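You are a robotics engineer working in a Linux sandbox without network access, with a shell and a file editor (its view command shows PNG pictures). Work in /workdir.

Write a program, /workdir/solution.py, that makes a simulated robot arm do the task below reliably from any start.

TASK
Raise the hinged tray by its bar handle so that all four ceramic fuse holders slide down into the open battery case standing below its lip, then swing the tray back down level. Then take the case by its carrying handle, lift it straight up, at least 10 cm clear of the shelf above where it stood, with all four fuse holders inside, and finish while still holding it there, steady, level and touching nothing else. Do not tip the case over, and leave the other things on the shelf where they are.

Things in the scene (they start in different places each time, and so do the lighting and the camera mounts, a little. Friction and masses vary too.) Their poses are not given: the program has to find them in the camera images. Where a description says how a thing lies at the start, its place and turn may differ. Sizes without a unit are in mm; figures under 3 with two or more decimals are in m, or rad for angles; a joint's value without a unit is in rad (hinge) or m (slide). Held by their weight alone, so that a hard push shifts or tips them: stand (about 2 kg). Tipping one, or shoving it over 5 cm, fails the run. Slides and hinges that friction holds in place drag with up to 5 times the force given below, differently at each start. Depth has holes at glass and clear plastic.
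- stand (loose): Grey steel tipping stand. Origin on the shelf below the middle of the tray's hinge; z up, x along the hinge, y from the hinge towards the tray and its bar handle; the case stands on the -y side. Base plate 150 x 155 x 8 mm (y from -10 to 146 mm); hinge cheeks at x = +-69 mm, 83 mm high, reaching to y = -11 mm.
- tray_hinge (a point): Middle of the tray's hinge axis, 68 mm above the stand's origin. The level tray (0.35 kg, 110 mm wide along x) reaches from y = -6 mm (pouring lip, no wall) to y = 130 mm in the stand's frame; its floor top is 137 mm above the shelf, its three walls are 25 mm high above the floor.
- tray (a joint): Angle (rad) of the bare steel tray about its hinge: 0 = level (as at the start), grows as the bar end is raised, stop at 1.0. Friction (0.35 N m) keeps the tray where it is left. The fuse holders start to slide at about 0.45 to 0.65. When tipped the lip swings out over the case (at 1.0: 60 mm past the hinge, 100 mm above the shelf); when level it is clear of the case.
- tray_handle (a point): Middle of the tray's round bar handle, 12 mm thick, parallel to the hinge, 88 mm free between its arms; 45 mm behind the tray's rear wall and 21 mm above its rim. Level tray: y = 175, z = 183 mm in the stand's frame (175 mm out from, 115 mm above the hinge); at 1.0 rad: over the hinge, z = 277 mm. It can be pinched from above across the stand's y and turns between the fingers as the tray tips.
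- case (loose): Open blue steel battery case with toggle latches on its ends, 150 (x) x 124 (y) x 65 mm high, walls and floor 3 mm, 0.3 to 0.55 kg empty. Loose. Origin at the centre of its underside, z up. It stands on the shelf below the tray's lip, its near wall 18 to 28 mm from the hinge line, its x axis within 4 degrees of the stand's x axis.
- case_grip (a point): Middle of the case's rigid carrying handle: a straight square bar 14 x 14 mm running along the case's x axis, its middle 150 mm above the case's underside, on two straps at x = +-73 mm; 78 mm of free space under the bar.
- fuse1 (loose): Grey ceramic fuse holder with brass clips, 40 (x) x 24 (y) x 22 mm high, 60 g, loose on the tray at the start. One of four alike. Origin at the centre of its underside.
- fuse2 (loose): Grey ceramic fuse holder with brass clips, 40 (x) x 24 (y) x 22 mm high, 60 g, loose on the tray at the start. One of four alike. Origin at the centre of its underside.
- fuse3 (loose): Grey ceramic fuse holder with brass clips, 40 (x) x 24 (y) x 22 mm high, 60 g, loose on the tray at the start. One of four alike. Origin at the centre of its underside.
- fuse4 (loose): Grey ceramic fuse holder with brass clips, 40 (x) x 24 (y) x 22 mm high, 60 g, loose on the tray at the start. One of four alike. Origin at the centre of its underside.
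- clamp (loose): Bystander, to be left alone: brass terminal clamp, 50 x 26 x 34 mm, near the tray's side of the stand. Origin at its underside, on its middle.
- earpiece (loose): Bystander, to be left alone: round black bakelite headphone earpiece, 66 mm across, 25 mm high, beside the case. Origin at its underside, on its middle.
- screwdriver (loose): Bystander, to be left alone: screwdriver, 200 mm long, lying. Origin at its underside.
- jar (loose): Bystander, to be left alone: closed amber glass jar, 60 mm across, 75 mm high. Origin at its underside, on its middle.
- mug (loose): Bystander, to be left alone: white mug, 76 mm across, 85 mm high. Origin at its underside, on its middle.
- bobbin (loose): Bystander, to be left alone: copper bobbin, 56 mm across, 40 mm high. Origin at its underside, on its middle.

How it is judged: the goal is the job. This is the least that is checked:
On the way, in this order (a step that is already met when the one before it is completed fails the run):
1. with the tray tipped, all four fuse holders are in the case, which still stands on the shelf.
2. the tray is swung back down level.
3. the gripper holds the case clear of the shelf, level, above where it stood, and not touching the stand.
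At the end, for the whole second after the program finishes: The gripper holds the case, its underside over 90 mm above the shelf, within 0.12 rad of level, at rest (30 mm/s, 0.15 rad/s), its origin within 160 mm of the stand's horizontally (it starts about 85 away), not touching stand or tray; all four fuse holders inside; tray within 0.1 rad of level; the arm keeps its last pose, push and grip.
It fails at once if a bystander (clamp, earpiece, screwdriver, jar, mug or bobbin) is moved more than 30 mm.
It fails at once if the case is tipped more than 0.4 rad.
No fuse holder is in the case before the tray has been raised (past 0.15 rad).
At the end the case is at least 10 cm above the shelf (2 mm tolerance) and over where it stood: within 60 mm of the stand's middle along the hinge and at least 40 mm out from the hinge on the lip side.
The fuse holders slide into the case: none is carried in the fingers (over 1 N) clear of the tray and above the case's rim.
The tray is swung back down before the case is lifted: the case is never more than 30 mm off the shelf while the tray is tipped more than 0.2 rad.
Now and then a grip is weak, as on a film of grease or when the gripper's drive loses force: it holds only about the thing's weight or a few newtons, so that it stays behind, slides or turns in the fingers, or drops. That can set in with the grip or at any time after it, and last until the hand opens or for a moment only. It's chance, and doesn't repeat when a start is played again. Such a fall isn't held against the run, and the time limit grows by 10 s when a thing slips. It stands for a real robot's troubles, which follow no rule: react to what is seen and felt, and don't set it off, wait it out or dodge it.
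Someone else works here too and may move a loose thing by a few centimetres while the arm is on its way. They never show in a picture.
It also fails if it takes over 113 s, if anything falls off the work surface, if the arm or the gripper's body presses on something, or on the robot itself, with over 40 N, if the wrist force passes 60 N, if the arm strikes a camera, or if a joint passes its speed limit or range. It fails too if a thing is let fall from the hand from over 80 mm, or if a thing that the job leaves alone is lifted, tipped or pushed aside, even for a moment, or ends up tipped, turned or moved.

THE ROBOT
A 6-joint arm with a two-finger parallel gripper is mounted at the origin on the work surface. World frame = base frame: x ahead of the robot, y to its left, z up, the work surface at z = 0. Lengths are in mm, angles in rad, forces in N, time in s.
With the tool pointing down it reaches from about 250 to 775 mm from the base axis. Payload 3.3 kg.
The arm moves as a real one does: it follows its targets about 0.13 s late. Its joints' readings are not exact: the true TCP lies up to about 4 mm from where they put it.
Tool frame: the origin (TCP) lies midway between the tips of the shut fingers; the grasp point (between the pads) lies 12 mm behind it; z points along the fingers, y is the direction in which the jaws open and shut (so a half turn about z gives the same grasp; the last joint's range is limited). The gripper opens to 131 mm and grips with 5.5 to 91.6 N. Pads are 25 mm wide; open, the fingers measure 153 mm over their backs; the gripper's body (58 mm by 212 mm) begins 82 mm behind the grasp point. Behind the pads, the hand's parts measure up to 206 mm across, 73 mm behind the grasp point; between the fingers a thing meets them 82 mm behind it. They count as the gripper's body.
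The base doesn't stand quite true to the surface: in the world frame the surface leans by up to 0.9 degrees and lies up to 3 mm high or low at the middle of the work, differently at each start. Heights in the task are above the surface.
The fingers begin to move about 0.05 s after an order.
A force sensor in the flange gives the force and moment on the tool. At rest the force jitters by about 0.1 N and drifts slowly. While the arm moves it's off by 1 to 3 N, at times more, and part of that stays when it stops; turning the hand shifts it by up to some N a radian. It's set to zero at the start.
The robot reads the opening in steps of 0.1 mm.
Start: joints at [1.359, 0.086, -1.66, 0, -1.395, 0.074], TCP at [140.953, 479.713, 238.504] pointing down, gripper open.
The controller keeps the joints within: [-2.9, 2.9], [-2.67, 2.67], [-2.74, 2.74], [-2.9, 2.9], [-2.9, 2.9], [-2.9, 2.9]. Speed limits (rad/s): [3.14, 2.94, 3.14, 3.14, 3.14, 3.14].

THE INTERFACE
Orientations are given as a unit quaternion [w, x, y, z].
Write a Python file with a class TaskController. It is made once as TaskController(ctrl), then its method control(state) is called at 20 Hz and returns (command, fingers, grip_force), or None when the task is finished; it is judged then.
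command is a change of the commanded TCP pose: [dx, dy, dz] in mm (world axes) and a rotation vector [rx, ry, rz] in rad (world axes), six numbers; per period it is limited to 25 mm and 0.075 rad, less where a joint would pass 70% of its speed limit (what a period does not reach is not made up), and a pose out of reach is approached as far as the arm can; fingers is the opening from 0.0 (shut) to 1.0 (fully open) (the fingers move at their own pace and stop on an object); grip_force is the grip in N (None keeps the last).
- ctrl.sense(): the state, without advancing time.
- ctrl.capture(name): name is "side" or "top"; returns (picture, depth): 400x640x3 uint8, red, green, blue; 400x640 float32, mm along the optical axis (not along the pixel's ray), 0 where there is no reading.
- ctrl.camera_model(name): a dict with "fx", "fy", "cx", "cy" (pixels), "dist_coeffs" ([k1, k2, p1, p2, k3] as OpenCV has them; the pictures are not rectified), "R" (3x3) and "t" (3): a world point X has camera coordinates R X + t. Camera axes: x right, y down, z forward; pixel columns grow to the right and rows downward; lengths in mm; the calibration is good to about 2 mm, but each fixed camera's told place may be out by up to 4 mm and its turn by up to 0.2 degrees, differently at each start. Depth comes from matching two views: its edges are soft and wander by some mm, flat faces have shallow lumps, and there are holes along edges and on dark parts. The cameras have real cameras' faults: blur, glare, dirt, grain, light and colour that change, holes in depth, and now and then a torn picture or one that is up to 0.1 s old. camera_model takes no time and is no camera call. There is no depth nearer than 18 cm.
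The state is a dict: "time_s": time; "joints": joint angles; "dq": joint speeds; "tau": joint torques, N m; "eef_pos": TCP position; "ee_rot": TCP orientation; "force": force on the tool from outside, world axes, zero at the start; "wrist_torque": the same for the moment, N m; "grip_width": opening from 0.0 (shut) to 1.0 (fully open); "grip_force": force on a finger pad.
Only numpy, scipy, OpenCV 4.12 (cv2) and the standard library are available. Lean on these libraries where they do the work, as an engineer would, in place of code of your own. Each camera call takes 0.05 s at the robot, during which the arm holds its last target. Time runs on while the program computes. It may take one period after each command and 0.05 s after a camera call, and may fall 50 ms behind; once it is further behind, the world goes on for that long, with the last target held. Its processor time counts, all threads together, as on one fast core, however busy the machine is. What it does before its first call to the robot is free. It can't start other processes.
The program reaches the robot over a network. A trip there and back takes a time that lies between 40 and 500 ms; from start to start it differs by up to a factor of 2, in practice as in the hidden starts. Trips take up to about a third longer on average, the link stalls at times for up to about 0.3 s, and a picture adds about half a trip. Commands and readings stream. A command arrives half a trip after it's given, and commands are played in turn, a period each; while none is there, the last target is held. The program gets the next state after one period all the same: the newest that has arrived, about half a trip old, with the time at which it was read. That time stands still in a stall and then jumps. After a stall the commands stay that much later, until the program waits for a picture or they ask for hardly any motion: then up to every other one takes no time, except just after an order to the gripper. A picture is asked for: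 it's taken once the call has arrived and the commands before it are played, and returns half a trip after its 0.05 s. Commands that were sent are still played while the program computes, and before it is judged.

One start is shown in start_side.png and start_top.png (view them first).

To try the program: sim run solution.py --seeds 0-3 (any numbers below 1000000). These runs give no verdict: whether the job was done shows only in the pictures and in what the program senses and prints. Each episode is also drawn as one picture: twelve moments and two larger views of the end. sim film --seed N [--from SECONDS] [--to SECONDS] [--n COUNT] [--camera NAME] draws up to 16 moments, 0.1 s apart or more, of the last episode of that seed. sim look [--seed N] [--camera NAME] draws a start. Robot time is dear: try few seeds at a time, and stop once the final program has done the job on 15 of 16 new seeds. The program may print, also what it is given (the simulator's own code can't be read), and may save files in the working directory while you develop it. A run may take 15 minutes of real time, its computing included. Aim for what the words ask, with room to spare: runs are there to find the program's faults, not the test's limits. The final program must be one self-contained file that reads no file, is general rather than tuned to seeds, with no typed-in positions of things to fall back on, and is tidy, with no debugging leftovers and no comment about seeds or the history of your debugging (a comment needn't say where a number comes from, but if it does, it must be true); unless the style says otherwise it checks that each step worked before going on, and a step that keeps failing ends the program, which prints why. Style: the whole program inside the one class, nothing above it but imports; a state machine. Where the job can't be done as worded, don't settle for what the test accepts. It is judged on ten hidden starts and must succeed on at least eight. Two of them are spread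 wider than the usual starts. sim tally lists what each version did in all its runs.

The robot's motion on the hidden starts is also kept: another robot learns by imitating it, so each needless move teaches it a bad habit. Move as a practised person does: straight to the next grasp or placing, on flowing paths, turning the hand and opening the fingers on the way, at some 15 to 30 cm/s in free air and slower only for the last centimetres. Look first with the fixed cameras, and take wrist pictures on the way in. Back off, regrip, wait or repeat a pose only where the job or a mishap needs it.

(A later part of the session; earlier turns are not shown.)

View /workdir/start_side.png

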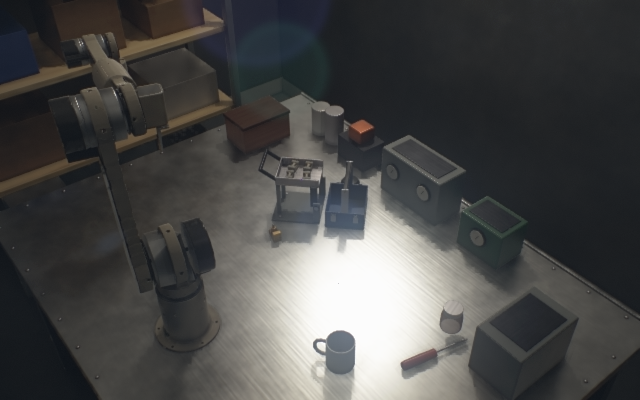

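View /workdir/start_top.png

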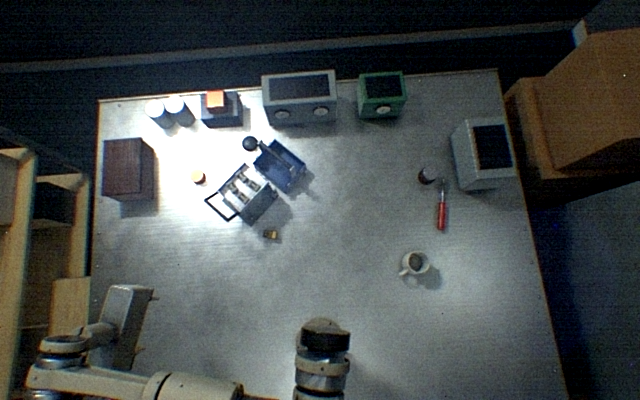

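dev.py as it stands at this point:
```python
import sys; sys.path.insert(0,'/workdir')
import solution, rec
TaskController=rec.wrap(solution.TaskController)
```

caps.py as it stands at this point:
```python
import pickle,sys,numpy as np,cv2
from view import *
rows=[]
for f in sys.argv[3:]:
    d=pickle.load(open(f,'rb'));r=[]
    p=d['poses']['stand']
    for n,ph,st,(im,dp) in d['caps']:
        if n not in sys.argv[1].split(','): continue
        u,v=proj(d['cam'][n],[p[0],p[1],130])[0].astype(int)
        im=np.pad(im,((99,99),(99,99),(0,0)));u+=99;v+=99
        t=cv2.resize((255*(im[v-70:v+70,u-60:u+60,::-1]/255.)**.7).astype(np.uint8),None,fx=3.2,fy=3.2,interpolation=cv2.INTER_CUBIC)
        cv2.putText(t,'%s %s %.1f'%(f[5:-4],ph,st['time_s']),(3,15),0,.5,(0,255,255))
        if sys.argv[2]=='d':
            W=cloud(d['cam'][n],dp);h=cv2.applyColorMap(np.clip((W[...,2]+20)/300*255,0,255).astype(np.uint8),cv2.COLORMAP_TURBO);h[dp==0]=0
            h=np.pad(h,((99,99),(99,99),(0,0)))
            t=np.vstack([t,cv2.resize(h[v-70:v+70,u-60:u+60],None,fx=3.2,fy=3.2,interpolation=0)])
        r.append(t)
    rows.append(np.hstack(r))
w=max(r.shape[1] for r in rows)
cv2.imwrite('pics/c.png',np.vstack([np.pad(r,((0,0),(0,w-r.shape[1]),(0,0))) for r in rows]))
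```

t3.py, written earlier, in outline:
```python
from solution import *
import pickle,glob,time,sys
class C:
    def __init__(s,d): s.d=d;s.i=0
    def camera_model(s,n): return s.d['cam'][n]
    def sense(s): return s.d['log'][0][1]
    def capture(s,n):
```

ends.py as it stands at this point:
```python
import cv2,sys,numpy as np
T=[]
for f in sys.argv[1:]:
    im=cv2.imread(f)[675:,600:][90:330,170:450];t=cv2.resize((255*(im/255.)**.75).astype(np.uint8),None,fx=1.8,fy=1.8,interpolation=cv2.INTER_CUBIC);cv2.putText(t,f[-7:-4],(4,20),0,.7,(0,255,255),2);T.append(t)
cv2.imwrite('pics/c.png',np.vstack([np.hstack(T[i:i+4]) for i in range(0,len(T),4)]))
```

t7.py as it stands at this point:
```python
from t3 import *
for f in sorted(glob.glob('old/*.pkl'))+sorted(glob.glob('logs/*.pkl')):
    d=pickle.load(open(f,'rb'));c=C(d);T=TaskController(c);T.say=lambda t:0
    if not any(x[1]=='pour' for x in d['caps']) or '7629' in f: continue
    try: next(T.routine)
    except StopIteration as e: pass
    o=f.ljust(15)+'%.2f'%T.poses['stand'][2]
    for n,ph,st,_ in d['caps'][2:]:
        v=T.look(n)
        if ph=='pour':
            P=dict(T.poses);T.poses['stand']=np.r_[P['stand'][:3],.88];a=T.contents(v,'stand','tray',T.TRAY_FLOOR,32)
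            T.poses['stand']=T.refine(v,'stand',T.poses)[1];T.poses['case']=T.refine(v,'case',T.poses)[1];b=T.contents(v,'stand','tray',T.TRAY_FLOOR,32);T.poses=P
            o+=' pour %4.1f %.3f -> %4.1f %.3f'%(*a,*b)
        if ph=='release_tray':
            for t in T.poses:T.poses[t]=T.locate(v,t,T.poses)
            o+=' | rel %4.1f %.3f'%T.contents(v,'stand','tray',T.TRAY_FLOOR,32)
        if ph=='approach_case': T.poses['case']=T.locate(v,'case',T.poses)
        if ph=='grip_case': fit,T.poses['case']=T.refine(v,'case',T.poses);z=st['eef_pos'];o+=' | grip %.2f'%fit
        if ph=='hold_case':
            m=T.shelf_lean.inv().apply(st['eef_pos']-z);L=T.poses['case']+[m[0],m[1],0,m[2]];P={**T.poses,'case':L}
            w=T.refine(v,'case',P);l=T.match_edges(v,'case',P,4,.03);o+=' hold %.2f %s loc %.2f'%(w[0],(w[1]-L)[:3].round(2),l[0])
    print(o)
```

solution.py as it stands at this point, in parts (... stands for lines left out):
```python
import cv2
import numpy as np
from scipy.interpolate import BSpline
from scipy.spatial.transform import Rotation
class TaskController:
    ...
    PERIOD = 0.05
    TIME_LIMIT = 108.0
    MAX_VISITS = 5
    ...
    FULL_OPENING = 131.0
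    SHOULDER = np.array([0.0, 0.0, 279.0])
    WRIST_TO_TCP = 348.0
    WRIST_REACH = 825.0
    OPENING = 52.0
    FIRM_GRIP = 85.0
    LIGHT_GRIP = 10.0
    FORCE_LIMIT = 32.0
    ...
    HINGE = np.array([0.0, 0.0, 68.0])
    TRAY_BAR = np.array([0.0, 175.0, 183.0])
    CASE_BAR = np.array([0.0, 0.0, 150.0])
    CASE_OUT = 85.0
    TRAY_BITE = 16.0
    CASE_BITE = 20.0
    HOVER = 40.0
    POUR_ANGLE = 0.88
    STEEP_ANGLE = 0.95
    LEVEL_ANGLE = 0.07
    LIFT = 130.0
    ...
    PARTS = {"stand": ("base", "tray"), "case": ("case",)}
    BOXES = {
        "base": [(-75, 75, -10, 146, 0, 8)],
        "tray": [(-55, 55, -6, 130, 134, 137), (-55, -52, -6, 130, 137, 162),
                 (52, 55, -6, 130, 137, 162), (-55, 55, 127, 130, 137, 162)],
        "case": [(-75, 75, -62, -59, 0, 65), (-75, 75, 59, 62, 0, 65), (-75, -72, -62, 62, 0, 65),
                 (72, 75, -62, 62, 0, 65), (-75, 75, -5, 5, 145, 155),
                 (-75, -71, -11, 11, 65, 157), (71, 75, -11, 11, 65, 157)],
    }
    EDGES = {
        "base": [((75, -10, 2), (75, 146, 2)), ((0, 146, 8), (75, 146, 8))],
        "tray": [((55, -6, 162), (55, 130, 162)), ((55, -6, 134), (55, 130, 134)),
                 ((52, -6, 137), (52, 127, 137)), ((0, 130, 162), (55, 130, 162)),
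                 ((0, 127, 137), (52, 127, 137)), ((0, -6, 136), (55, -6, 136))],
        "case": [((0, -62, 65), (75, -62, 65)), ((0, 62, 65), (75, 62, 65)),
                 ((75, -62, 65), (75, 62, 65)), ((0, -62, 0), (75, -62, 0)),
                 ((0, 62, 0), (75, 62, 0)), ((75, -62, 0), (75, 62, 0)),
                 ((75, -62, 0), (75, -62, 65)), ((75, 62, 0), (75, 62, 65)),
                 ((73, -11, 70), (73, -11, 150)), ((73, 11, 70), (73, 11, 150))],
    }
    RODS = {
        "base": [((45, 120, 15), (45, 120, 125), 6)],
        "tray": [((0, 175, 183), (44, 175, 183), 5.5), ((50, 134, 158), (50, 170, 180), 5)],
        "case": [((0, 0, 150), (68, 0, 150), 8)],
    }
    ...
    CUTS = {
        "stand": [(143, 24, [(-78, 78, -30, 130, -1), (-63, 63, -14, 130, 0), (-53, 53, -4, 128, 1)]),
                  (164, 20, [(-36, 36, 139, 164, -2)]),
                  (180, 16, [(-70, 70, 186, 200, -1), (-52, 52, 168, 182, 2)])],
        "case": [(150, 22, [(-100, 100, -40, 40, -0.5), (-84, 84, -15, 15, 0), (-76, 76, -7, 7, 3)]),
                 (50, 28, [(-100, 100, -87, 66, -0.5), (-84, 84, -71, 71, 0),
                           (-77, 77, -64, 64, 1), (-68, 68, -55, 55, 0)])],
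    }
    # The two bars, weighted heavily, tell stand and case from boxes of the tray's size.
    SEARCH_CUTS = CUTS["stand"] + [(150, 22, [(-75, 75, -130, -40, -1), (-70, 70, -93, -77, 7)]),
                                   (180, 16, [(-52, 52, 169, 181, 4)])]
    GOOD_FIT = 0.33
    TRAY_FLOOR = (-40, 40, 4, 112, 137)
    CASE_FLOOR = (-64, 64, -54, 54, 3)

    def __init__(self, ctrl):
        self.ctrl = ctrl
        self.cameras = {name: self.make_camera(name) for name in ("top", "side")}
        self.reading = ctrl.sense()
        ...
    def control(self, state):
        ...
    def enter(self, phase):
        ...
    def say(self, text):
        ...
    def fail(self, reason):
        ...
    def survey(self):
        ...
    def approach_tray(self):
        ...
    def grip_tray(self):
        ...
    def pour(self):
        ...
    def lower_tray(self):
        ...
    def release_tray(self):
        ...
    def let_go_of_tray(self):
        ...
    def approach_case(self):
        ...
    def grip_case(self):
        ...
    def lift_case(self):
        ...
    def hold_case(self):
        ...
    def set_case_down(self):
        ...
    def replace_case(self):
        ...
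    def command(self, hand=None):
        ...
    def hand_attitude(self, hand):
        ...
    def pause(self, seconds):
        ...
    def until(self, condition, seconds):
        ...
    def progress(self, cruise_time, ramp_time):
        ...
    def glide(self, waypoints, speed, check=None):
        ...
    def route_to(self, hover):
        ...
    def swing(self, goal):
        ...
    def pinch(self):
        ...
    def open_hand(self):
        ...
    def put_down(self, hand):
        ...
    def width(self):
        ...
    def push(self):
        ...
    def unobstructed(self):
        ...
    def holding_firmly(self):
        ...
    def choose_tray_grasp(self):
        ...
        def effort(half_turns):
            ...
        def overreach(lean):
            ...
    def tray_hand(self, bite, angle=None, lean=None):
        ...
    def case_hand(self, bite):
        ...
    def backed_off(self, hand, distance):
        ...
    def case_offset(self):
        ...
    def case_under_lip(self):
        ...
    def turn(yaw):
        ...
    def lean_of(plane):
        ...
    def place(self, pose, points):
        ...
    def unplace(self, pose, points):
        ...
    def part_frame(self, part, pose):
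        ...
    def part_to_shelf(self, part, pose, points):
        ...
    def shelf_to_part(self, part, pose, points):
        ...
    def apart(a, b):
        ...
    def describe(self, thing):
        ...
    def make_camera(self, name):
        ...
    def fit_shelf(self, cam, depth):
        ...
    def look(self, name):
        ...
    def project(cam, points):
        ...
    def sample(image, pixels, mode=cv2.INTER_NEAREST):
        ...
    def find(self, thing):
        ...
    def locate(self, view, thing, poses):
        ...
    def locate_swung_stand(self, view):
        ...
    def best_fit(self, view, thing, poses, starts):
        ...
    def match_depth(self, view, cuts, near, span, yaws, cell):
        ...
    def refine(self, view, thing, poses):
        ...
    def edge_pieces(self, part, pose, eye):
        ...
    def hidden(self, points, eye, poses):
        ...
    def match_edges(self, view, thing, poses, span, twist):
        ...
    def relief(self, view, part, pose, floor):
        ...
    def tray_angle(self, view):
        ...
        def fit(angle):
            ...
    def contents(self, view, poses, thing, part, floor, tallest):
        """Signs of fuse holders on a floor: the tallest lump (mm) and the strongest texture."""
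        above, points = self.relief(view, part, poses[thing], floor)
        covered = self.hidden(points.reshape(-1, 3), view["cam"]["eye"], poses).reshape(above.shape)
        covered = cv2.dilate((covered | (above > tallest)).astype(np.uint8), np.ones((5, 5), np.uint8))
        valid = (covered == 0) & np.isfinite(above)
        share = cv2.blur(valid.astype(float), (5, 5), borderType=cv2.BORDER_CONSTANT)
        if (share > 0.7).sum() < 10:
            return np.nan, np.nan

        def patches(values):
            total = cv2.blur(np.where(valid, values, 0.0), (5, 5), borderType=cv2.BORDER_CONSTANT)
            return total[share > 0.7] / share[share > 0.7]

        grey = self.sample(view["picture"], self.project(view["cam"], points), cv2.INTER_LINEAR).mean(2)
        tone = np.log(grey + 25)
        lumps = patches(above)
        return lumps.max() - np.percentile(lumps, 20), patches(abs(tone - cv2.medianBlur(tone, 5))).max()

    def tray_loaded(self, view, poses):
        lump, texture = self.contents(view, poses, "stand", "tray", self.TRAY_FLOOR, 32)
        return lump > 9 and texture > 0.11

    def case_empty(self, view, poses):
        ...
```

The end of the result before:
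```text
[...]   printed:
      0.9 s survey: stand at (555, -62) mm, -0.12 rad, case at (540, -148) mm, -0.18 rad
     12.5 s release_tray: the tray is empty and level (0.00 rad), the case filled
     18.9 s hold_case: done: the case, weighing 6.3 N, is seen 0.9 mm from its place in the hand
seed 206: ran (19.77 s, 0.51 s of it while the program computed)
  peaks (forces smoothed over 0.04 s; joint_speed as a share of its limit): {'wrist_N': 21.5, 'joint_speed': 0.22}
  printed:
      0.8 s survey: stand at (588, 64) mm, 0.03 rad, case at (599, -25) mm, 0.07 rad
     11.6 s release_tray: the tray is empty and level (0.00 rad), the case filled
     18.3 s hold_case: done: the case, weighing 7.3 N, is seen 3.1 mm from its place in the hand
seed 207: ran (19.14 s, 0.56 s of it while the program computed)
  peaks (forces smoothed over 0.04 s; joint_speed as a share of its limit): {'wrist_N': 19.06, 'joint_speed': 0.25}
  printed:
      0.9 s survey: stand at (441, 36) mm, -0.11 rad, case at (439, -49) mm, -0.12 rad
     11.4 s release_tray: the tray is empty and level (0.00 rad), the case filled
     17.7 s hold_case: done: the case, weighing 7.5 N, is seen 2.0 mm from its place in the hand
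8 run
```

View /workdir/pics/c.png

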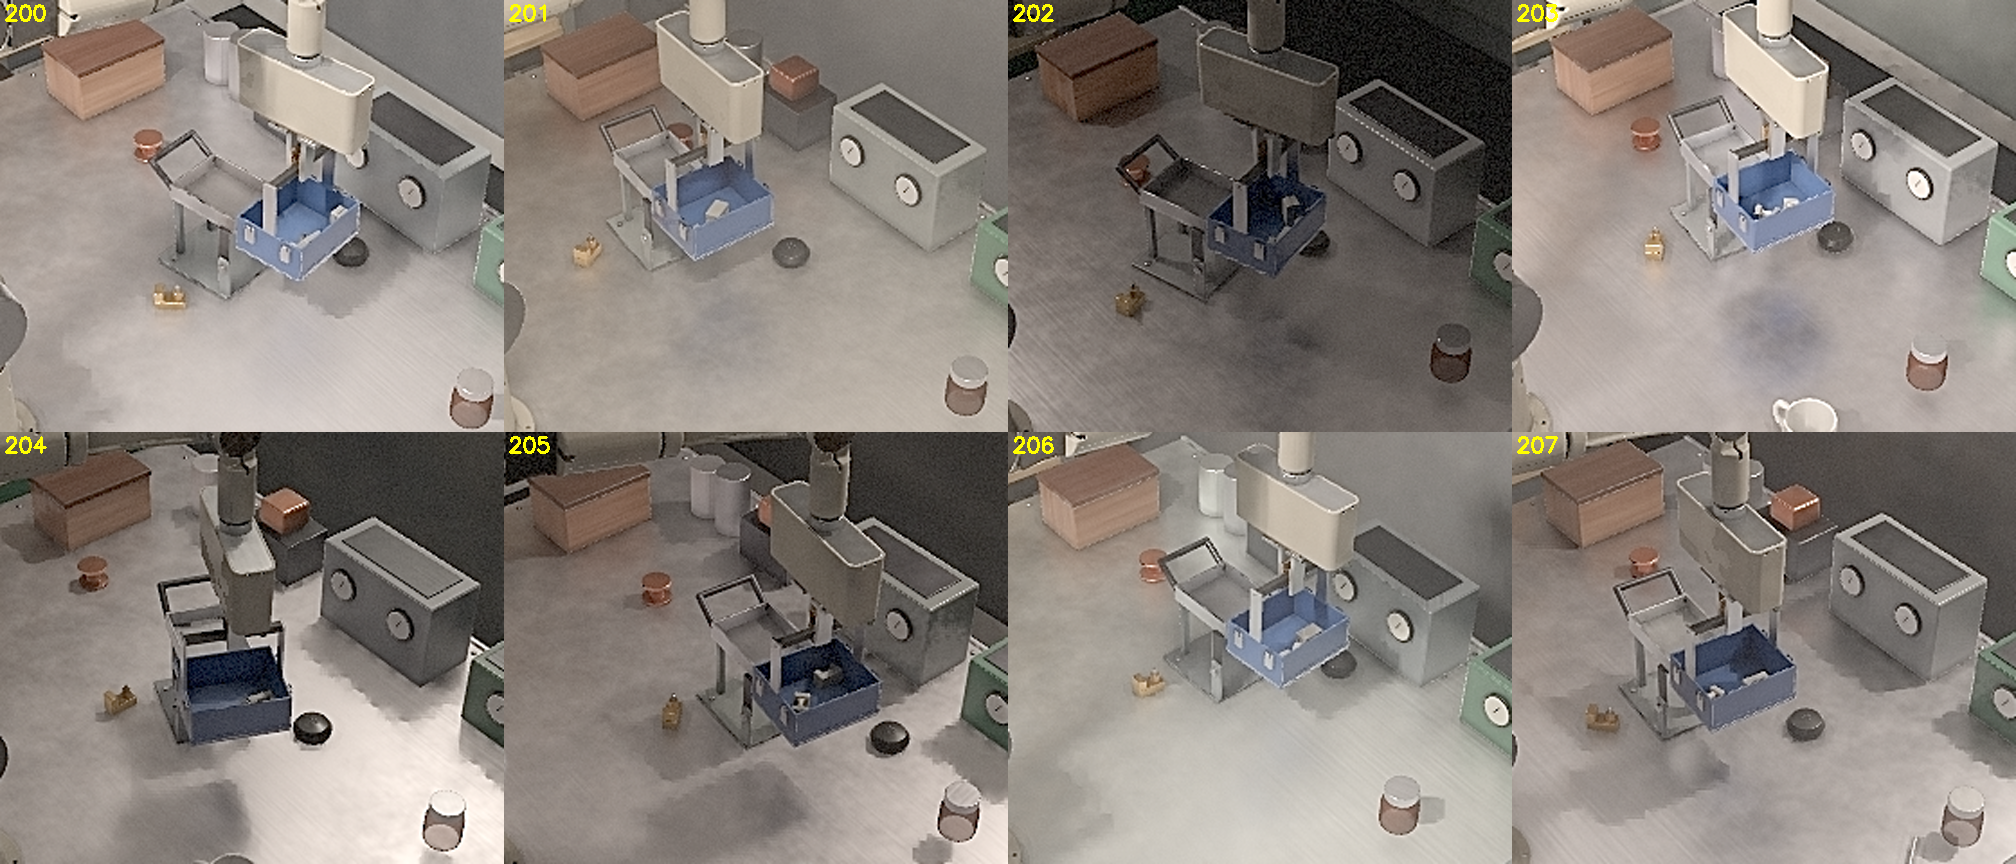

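```bash
cd /workdir; mv logs/* old/; sim film --seed 203 --from 6.8 --to 9.0 --n 8 --camera side; sim run dev.py --seeds 203 | grep -v drawn; python3 caps.py side d logs/*.pkl; sed -i "s/T.contents(v,/T.contents(v,T.poses,/g; s/sorted(glob.glob('old\/\*.pkl'))+//" t7.py; python3 t7.py
```

View /workdir/pics/c.png

```text
picture: /workdir/pics/part_2_203.png
seed 203: ran (20.02 s, 0.52 s of it while the program computed)
  peaks (forces smoothed over 0.04 s; joint_speed as a share of its limit): {'wrist_N': 20.29, 'joint_speed': 0.28}
  printed:
      0.7 s survey: stand at (556, 90) mm, -0.16 rad, case at (544, 9) mm, -0.15 rad
      8.2 s pour: something is still on the tray
     12.7 s release_tray: the tray is empty and level (0.00 rad), the case filled
     18.6 s hold_case: done: the case, weighing 7.7 N, is seen 1.3 mm from its place in the hand
    log /workdir/logs/19891.pkl
1 run
logs/19891.pkl -0.16 pour 17.7 0.096 -> 13.8 0.132 pour 18.4 0.134 -> 17.2 0.104 | rel  7.8 0.088 | grip 0.46 hold 0.47 [ 1.15 -0.61 -0.01] loc 0.48
```

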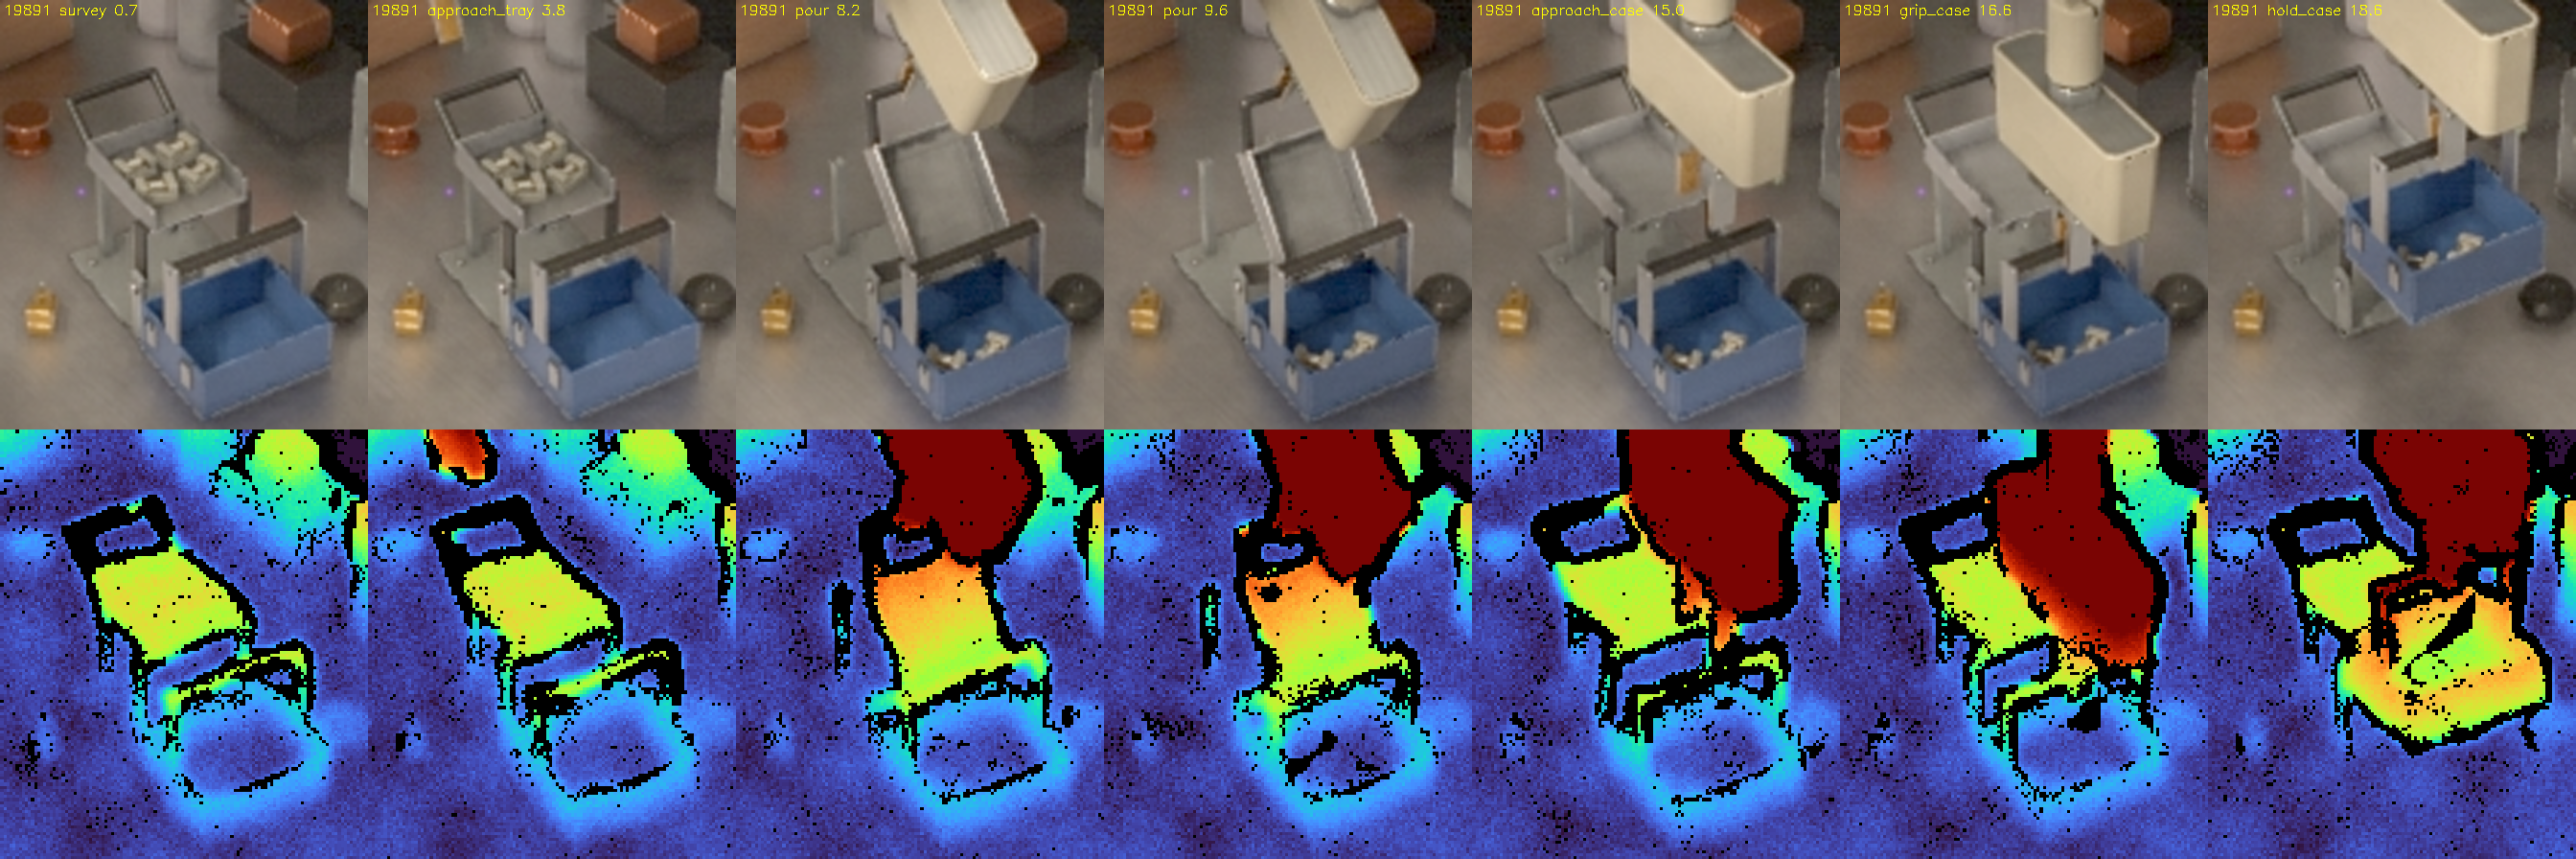

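```bash
cd /workdir; mv logs/* old/; python3 - <<'E'
s=open('solution.py').read()
def rep(a,b):
    global s
    assert s.count(a)==1,a
    s=s.replace(a,b)
rep('''        tone = np.log(grey + 25)
''','''        corners = np.sqrt(cv2.cornerMinEigenVal(np.log(grey + 25), 3).clip(0))
''')
rep("patches(abs(tone - cv2.medianBlur(tone, 5))).max()","patches(corners).max()")
rep("the tallest lump (mm) and the strongest texture","the tallest lump (mm) and the strongest corner texture")
rep("TRAY_FLOOR = (-40, 40, 4, 112, 137)","TRAY_FLOOR = (-36, 36, 4, 112, 137)")
open('solution.py','w').write(s)
E
cat > t8.py <<'E'
from t3 import *
import collections
R=collections.defaultdict(list)
for f in sorted(glob.glob('old/*.pkl')):
    d=pickle.load(open(f,'rb'));c=C(d);T=TaskController(c);T.say=lambda t:0
    try: next(T.routine)
    except StopIteration as e: pass
    c.i=0
    for n,ph,st,_ in d['caps']:
        v=T.look(n);P=dict(T.poses)
        if ph=='survey':
            R['loaded tray '+n].append(T.contents(v,P,'stand','tray',T.TRAY_FLOOR,32))
            if n=='top':R['empty case'].append(T.contents(v,P,'case','case',T.CASE_FLOOR,62))
        if ph in('pour','raise'):
            P['stand']=np.r_[P['stand'][:3],.88];P={k:T.refine(v,k,P)[1] for k in P};R['empty tray side'].append(T.contents(v,P,'stand','tray',T.TRAY_FLOOR,32))
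        if ph.startswith('release'):
            P={k:T.locate(v,k,P) for k in P};R['empty tray top'].append(T.contents(v,P,'stand','tray',T.TRAY_FLOOR,32));R['full case'].append(T.contents(v,P,'case','case',T.CASE_FLOOR,62))
for k,v in R.items(): v=np.array(v);print(k,'\n ',np.sort(v[:,0]).round(0),'\n ',np.sort(v[:,1]))
E
python3 t8.py
```

```text
loaded tray top 
  [15. 15. 16. 16. 16. 16. 17. 17. 17. 17. 17. 17. 17. 18. 18. 18. 19.] 
  [0.141 0.149 0.167 0.193 0.199 0.205 0.209 0.24  0.24  0.242 0.245 0.249 0.268 0.27  0.273 0.28  0.281]
empty case 
  [ 4.  4.  4.  5.  5.  6.  6.  6.  7.  8.  8.  8.  9. 11. 14. 21. 23.] 
  [0.04  0.04  0.046 0.053 0.057 0.059 0.06  0.063 0.073 0.076 0.077 0.079 0.089 0.099 0.109 0.12  0.146]
loaded tray side 
  [11. 12. 12. 13. 13. 14. 14. 14. 14. 15. 15. 16. 16. 17. 17. 17. 18.] 
  [0.124 0.132 0.135 0.15  0.153 0.158 0.158 0.161 0.165 0.166 0.174 0.179 0.18  0.18  0.182 0.204 0.223]
empty tray side 
  [ 5.  6.  7.  7.  8.  9. 10. 10. 11. 12. 13. 13. 13. 13. 14. 15. 16. 17.] 
  [0.014 0.022 0.023 0.023 0.023 0.028 0.032 0.034 0.034 0.034 0.035 0.04  0.045 0.048 0.051 0.055 0.067 0.089]
empty tray top 
  [3. 3. 3. 4. 4. 4. 4. 4. 4. 4. 4. 5. 5. 5. 5. 5. 5.] 
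  [0.014 0.016 0.023 0.028 0.034 0.038 0.046 0.049 0.052 0.054 0.059 0.066 0.073 0.073 0.075 0.075 0.079]
full case 
  [16. 17. 19. 21. 23. 25. 26. 31. 33. 35. 37. 39. 40. 40. 45. 47. 48.] 
  [0.131 0.149 0.188 0.241 0.255 0.276 0.284 0.287 0.299 0.315 0.33  0.332 0.343 0.369 0.379 0.387 0.413]
```

```bash
cd /workdir; sed -i 's/lump > 9 and texture > 0.11/lump > 9 and texture > 0.105/' solution.py; sim run solution.py --seeds 300-307 | grep -v drawn; python3 ends.py pics/film_*_30[0-7].png
```

View /workdir/pics/c.png

```text
seed 300: ran (18.22 s, 0.55 s of it while the program computed)
  peaks (forces smoothed over 0.04 s; joint_speed as a share of its limit): {'wrist_N': 16.4, 'joint_speed': 0.26}
  printed:
      0.6 s survey: stand at (438, -66) mm, -0.40 rad, case at (409, -142) mm, -0.39 rad
     11.0 s release_tray: the tray is empty and level (0.00 rad), the case filled
     16.8 s hold_case: done: the case, weighing 7.1 N, is seen 1.8 mm from its place in the hand
seed 301: ran (17.73 s, 0.45 s of it while the program computed)
  peaks (forces smoothed over 0.04 s; joint_speed as a share of its limit): {'wrist_N': 24.18, 'joint_speed': 0.22}
  printed:
      0.6 s survey: stand at (564, 81) mm, 0.51 rad, case at (612, 12) mm, 0.45 rad
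     10.5 s release_tray: the tray is empty and level (0.00 rad), the case filled
     16.3 s hold_case: done: the case, weighing 6.9 N, is seen 0.9 mm from its place in the hand
seed 302: ran (19.59 s, 0.57 s of it while the program computed)
  peaks (forces smoothed over 0.04 s; joint_speed as a share of its limit): {'wrist_N': 15.32, 'joint_speed': 0.29}
  printed:
      0.8 s survey: stand at (608, -31) mm, -0.37 rad, case at (572, -111) mm, -0.33 rad
     12.0 s release_tray: the tray is empty and level (0.00 rad), the case filled
     18.2 s hold_case: done: the case, weighing 6.5 N, is seen 0.4 mm from its place in the hand
seed 303: ran (19.2 s, 0.66 s of it while the program computed)
  peaks (forces smoothed over 0.04 s; joint_speed as a share of its limit): {'wrist_N': 17.79, 'joint_speed': 0.24}
  printed:
      0.8 s survey: stand at (495, -32) mm, -0.42 rad, case at (465, -116) mm, -0.38 rad
     11.7 s release_tray: the tray is empty and level (0.00 rad), the case filled
     17.8 s hold_case: done: the case, weighing 5.5 N, is seen 0.9 mm from its place in the hand
seed 304: ran (19.4 s, 0.49 s of it while the program computed)
  peaks (forces smoothed over 0.04 s; joint_speed as a share of its limit): {'wrist_N': 16.42, 'joint_speed': 0.32}
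  printed:
      0.8 s survey: stand at (571, 53) mm, -0.33 rad, case at (541, -22) mm, -0.39 rad
     11.8 s release_tray: the tray is empty and level (0.00 rad), the case filled
     18.0 s hold_case: done: the case, weighing 6.2 N, is seen 0.8 mm from its place in the hand
seed 305: ran (19.47 s, 0.54 s of it while the program computed)
  peaks (forces smoothed over 0.04 s; joint_speed as a share of its limit): {'wrist_N': 20.65, 'joint_speed': 0.25}
  printed:
      0.9 s survey: stand at (534, 84) mm, 0.38 rad, case at (560, 4) mm, 0.39 rad
     11.6 s release_tray: the tray is empty and level (0.00 rad), the case filled
     18.0 s hold_case: done: the case, weighing 7.1 N, is seen 0.8 mm from its place in the hand
seed 306: ran (19.24 s, 0.54 s of it while the program computed)
  peaks (forces smoothed over 0.04 s; joint_speed as a share of its limit): {'wrist_N': 26.4, 'joint_speed': 0.24}
  printed:
      0.8 s survey: stand at (543, 56) mm, 0.54 rad, case at (597, -8) mm, 0.49 rad
     11.5 s release_tray: the tray is empty and level (0.02 rad), the case filled
     17.8 s hold_case: done: the case, weighing 7.1 N, is seen 3.0 mm from its place in the hand
seed 307: ran (18.57 s, 0.48 s of it while the program computed)
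  peaks (forces smoothed over 0.04 s; joint_speed as a share of its limit): {'wrist_N': 22.65, 'joint_speed': 0.24}
  printed:
      0.6 s survey: stand at (582, 107) mm, 0.05 rad, case at (583, 18) mm, 0.10 rad
     10.9 s release_tray: the tray is empty and level (0.00 rad), the case filled
     17.2 s hold_case: done: the case, weighing 6.2 N, is seen 7.2 mm from its place in the hand
8 run
```

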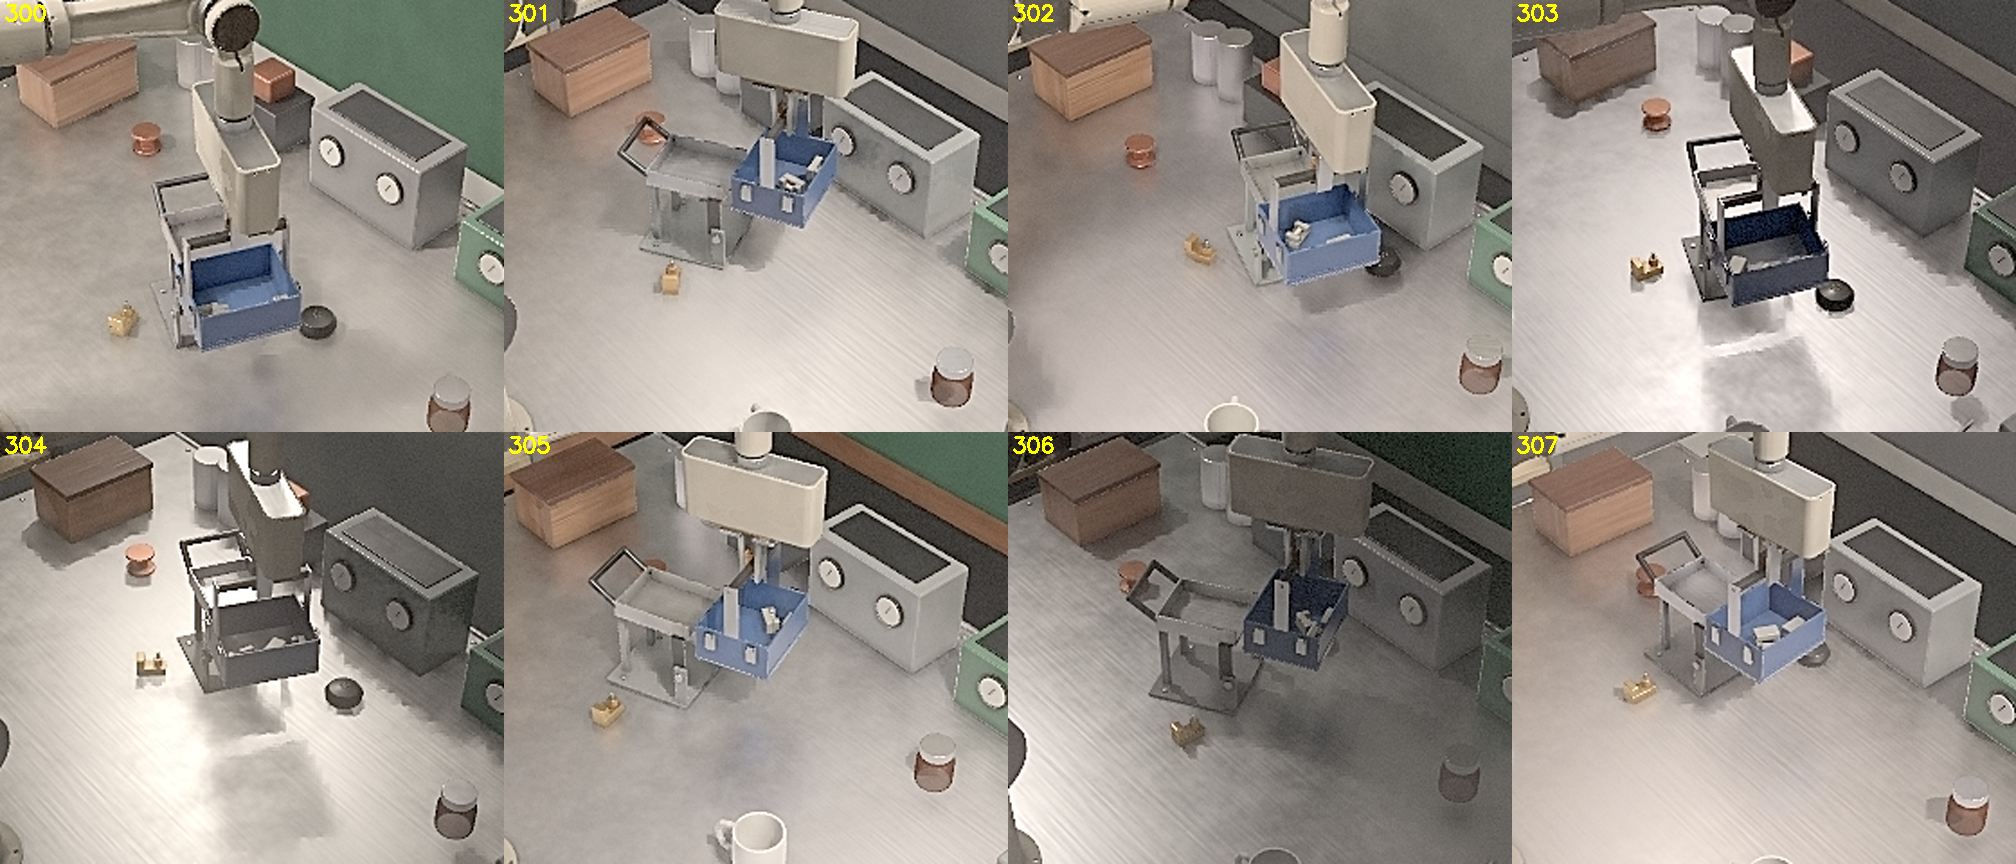

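```bash
cd /workdir; sim run solution.py --seeds 308-315 | grep -v drawn; python3 ends.py pics/film_*_30[89].png pics/film_*_31[0-5].png; sim tally
```

View /workdir/pics/c.png

```text
seed 308: ran (19.61 s, 0.54 s of it while the program computed)
  peaks (forces smoothed over 0.04 s; joint_speed as a share of its limit): {'wrist_N': 18.31, 'joint_speed': 0.26}
  printed:
      0.8 s survey: stand at (498, -59) mm, -0.07 rad, case at (488, -149) mm, -0.03 rad
     11.5 s release_tray: the tray is empty and level (0.00 rad), the case filled
     18.2 s hold_case: done: the case, weighing 6.9 N, is seen 3.6 mm from its place in the hand
seed 309: ran (20.74 s, 0.56 s of it while the program computed)
  peaks (forces smoothed over 0.04 s; joint_speed as a share of its limit): {'wrist_N': 25.28, 'joint_speed': 0.23}
  printed:
      1.0 s survey: stand at (533, -19) mm, 0.17 rad, case at (548, -105) mm, 0.16 rad
      4.3 s approach_tray: the stand is now at (537, -20) mm, 0.20 rad
     12.2 s release_tray: the tray is empty and level (0.00 rad), the case filled
     14.7 s approach_case: the case is now at (547, -114) mm, 0.18 rad
     19.3 s hold_case: done: the case, weighing 6.1 N, is seen 6.2 mm from its place in the hand
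seed 310: ran (20.08 s, 0.53 s of it while the program computed)
  peaks (forces smoothed over 0.04 s; joint_speed as a share of its limit): {'wrist_N': 13.72, 'joint_speed': 0.26}
  printed:
      1.0 s survey: stand at (540, 102) mm, -0.11 rad, case at (529, 16) mm, -0.07 rad
     12.1 s release_tray: the tray is empty and level (0.00 rad), the case filled
     18.6 s hold_case: done: the case, weighing 7.3 N, is seen 2.7 mm from its place in the hand
seed 311: ran (17.96 s, 0.56 s of it while the program computed)
  peaks (forces smoothed over 0.04 s; joint_speed as a share of its limit): {'wrist_N': 23.09, 'joint_speed': 0.25}
  printed:
      0.6 s survey: stand at (553, 31) mm, 0.37 rad, case at (578, -47) mm, 0.33 rad
     10.7 s release_tray: the tray is empty and level (0.00 rad), the case filled
     16.6 s hold_case: done: the case, weighing 7.5 N, is seen 1.4 mm from its place in the hand
seed 312: ran (20.07 s, 0.61 s of it while the program computed)
  peaks (forces smoothed over 0.04 s; joint_speed as a share of its limit): {'wrist_N': 11.35, 'joint_speed': 0.28}
  printed:
      0.8 s survey: stand at (613, -37) mm, -0.52 rad, case at (574, -116) mm, -0.50 rad
     12.4 s release_tray: the tray is empty and level (0.00 rad), the case filled
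     18.6 s hold_case: done: the case, weighing 5.5 N, is seen 0.8 mm from its place in the hand
seed 313: ran (17.68 s, 0.61 s of it while the program computed)
  peaks (forces smoothed over 0.04 s; joint_speed as a share of its limit): {'wrist_N': 23.66, 'joint_speed': 0.26}
  printed:
      0.6 s survey: stand at (505, 94) mm, 0.33 rad, case at (537, 13) mm, 0.36 rad
     10.4 s release_tray: the tray is empty and level (0.00 rad), the case filled
     16.3 s hold_case: done: the case, weighing 6.3 N, is seen 1.1 mm from its place in the hand
seed 314: ran (18.95 s, 0.57 s of it while the program computed)
  peaks (forces smoothed over 0.04 s; joint_speed as a share of its limit): {'wrist_N': 22.58, 'joint_speed': 0.24}
  printed:
      0.7 s survey: stand at (518, 145) mm, 0.43 rad, case at (550, 63) mm, 0.41 rad
     10.9 s release_tray: the tray is empty and level (0.00 rad), the case filled
     17.5 s hold_case: done: the case, weighing 7.6 N, is seen 2.7 mm from its place in the hand
seed 315: ran (18.62 s, 0.75 s of it while the program computed)
  peaks (forces smoothed over 0.04 s; joint_speed as a share of its limit): {'wrist_N': 9.02, 'joint_speed': 0.25}
  printed:
      0.7 s survey: stand at (561, 79) mm, 0.43 rad, case at (605, 9) mm, 0.46 rad
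     11.0 s release_tray: the tray is empty and level (0.00 rad), the case filled
     17.2 s hold_case: done: the case, weighing 6.7 N, is seen 1.9 mm from its place in the hand
8 run
version 1, probe.py: 4 runs, on seeds 0-3; peak wrist force 0 N, highest fall 0 mm, largest shift of a thing to be left alone 0 mm
version 2, exp1.py: 2 runs, on seeds 0-1; peak wrist force 44 N, highest fall 81 mm, largest shift of a thing to be left alone 0 mm
version 3, exp2.py: 3 runs, on seeds 0-2; peak wrist force 19 N, highest fall 92 mm, largest shift of a thing to be left alone 0 mm
version 4, dev.py: 9 runs, on seeds 4-9,101,106,203; peak wrist force 25 N, highest fall 89 mm, largest shift of a thing to be left alone 0 mm
version 5, fA.py: 1 runs, on seeds 10; peak wrist force 22 N, highest fall 80 mm, largest shift of a thing to be left alone 0 mm
version 6, fB.py: 1 runs, on seeds 11; peak wrist force 24 N, highest fall 85 mm, largest shift of a thing to be left alone 0 mm
version 7, fC.py: 1 runs, on seeds 12; peak wrist force 22 N, highest fall 91 mm, largest shift of a thing to be left alone 0 mm
version 8, fD.py: 1 runs, on seeds 13; peak wrist force 15 N, highest fall 88 mm, largest shift of a thing to be left alone 0 mm
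version 9, fE.py: 1 runs, on seeds 14; peak wrist force 25 N, highest fall 83 mm, largest shift of a thing to be left alone 0 mm
version 10, solution.py: 8 runs, on seeds 100-107; peak wrist force 25 N, highest fall 89 mm, largest shift of a thing to be left alone 0 mm
version 11, solution.py: 8 runs, on seeds 200-207; peak wrist force 22 N, highest fall 92 mm, largest shift of a thing to be left alone 0 mm
version 12, solution.py as it stands: 16 runs, on seeds 300-315; peak wrist force 26 N, highest fall 90 mm, largest shift of a thing to be left alone 0 mm
```

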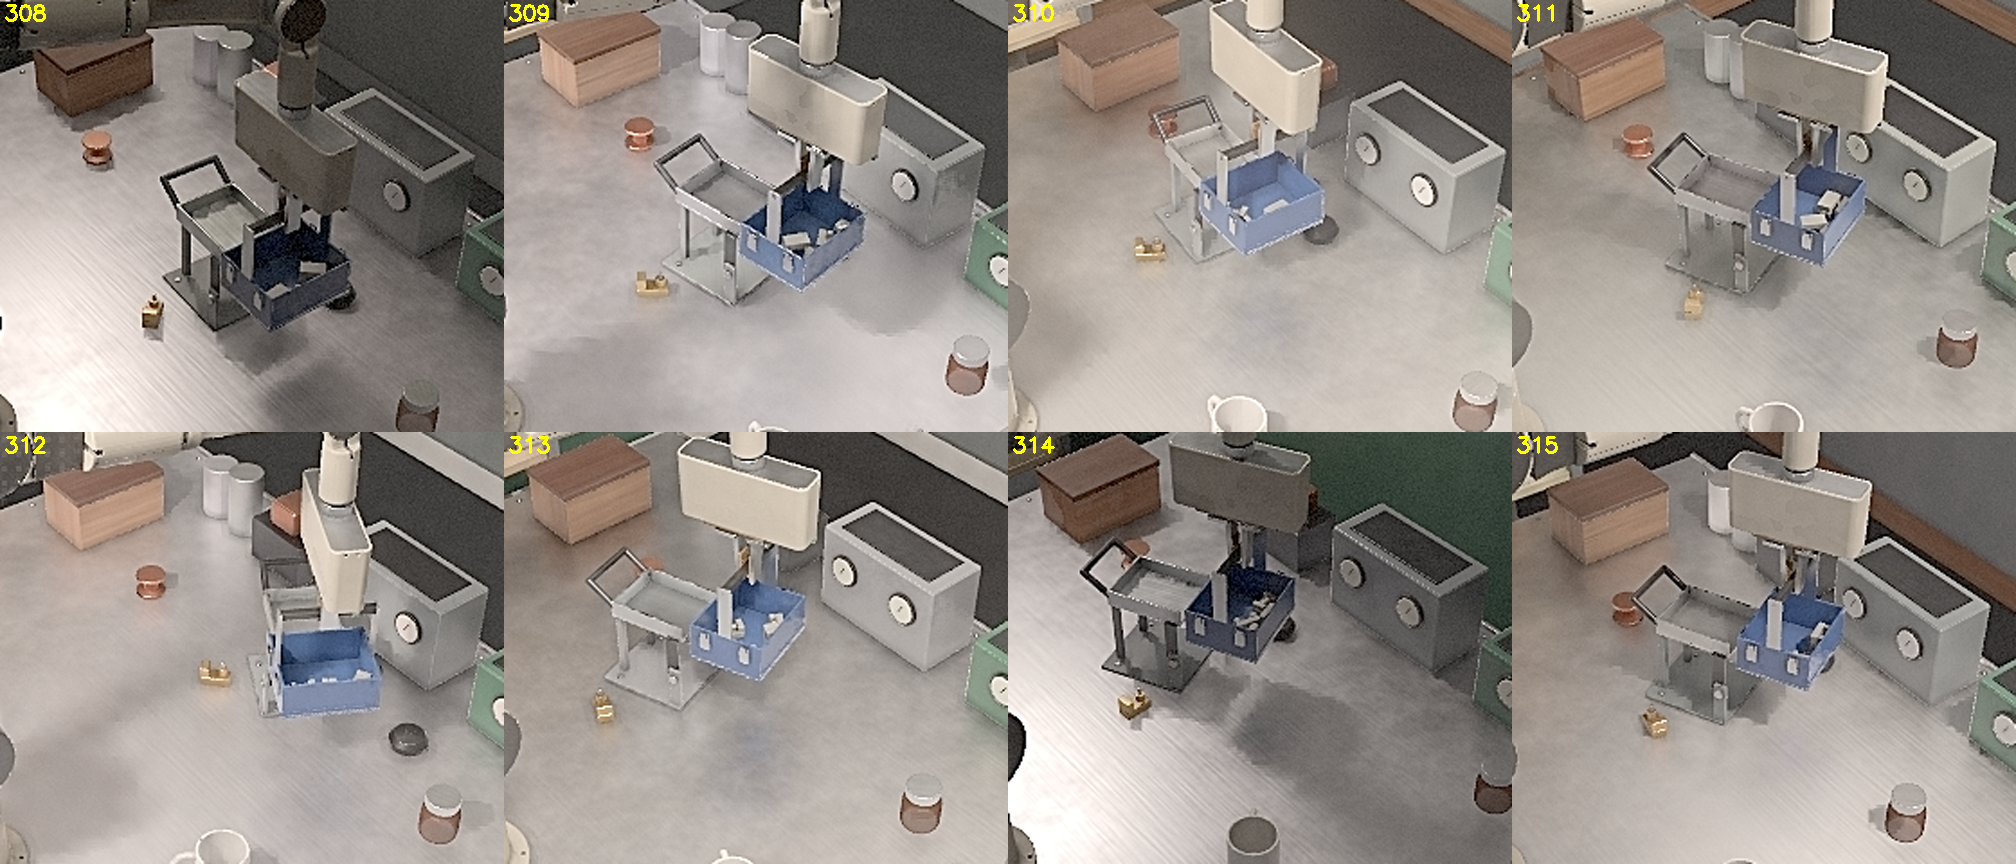

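```bash
cd /workdir; rm -rf data logs old __pycache__ t[0-8].py f[A-E].py fault.py dev.py rec.py exp[12].py perc.py probe.py view.py caps.py sheet.py ends.py pl.py kin.py run1.txt; ls; head -8 solution.py; grep -nE 'seed|open\(|dbg|pickle' solution.py; sim tally | tail -1
```

```text
pics
solution.py
start_side.png
start_top.png
import cv2
import numpy as np
from scipy.interpolate import BSpline
from scipy.spatial.transform import Rotation


class TaskController:
    """Pours the fuse holders from the tray into the case, then lifts the case.
version 12, solution.py as it stands: 16 runs, on seeds 300-315; peak wrist force 26 N, highest fall 90 mm, largest shift of a thing to be left alone 0 mm
```

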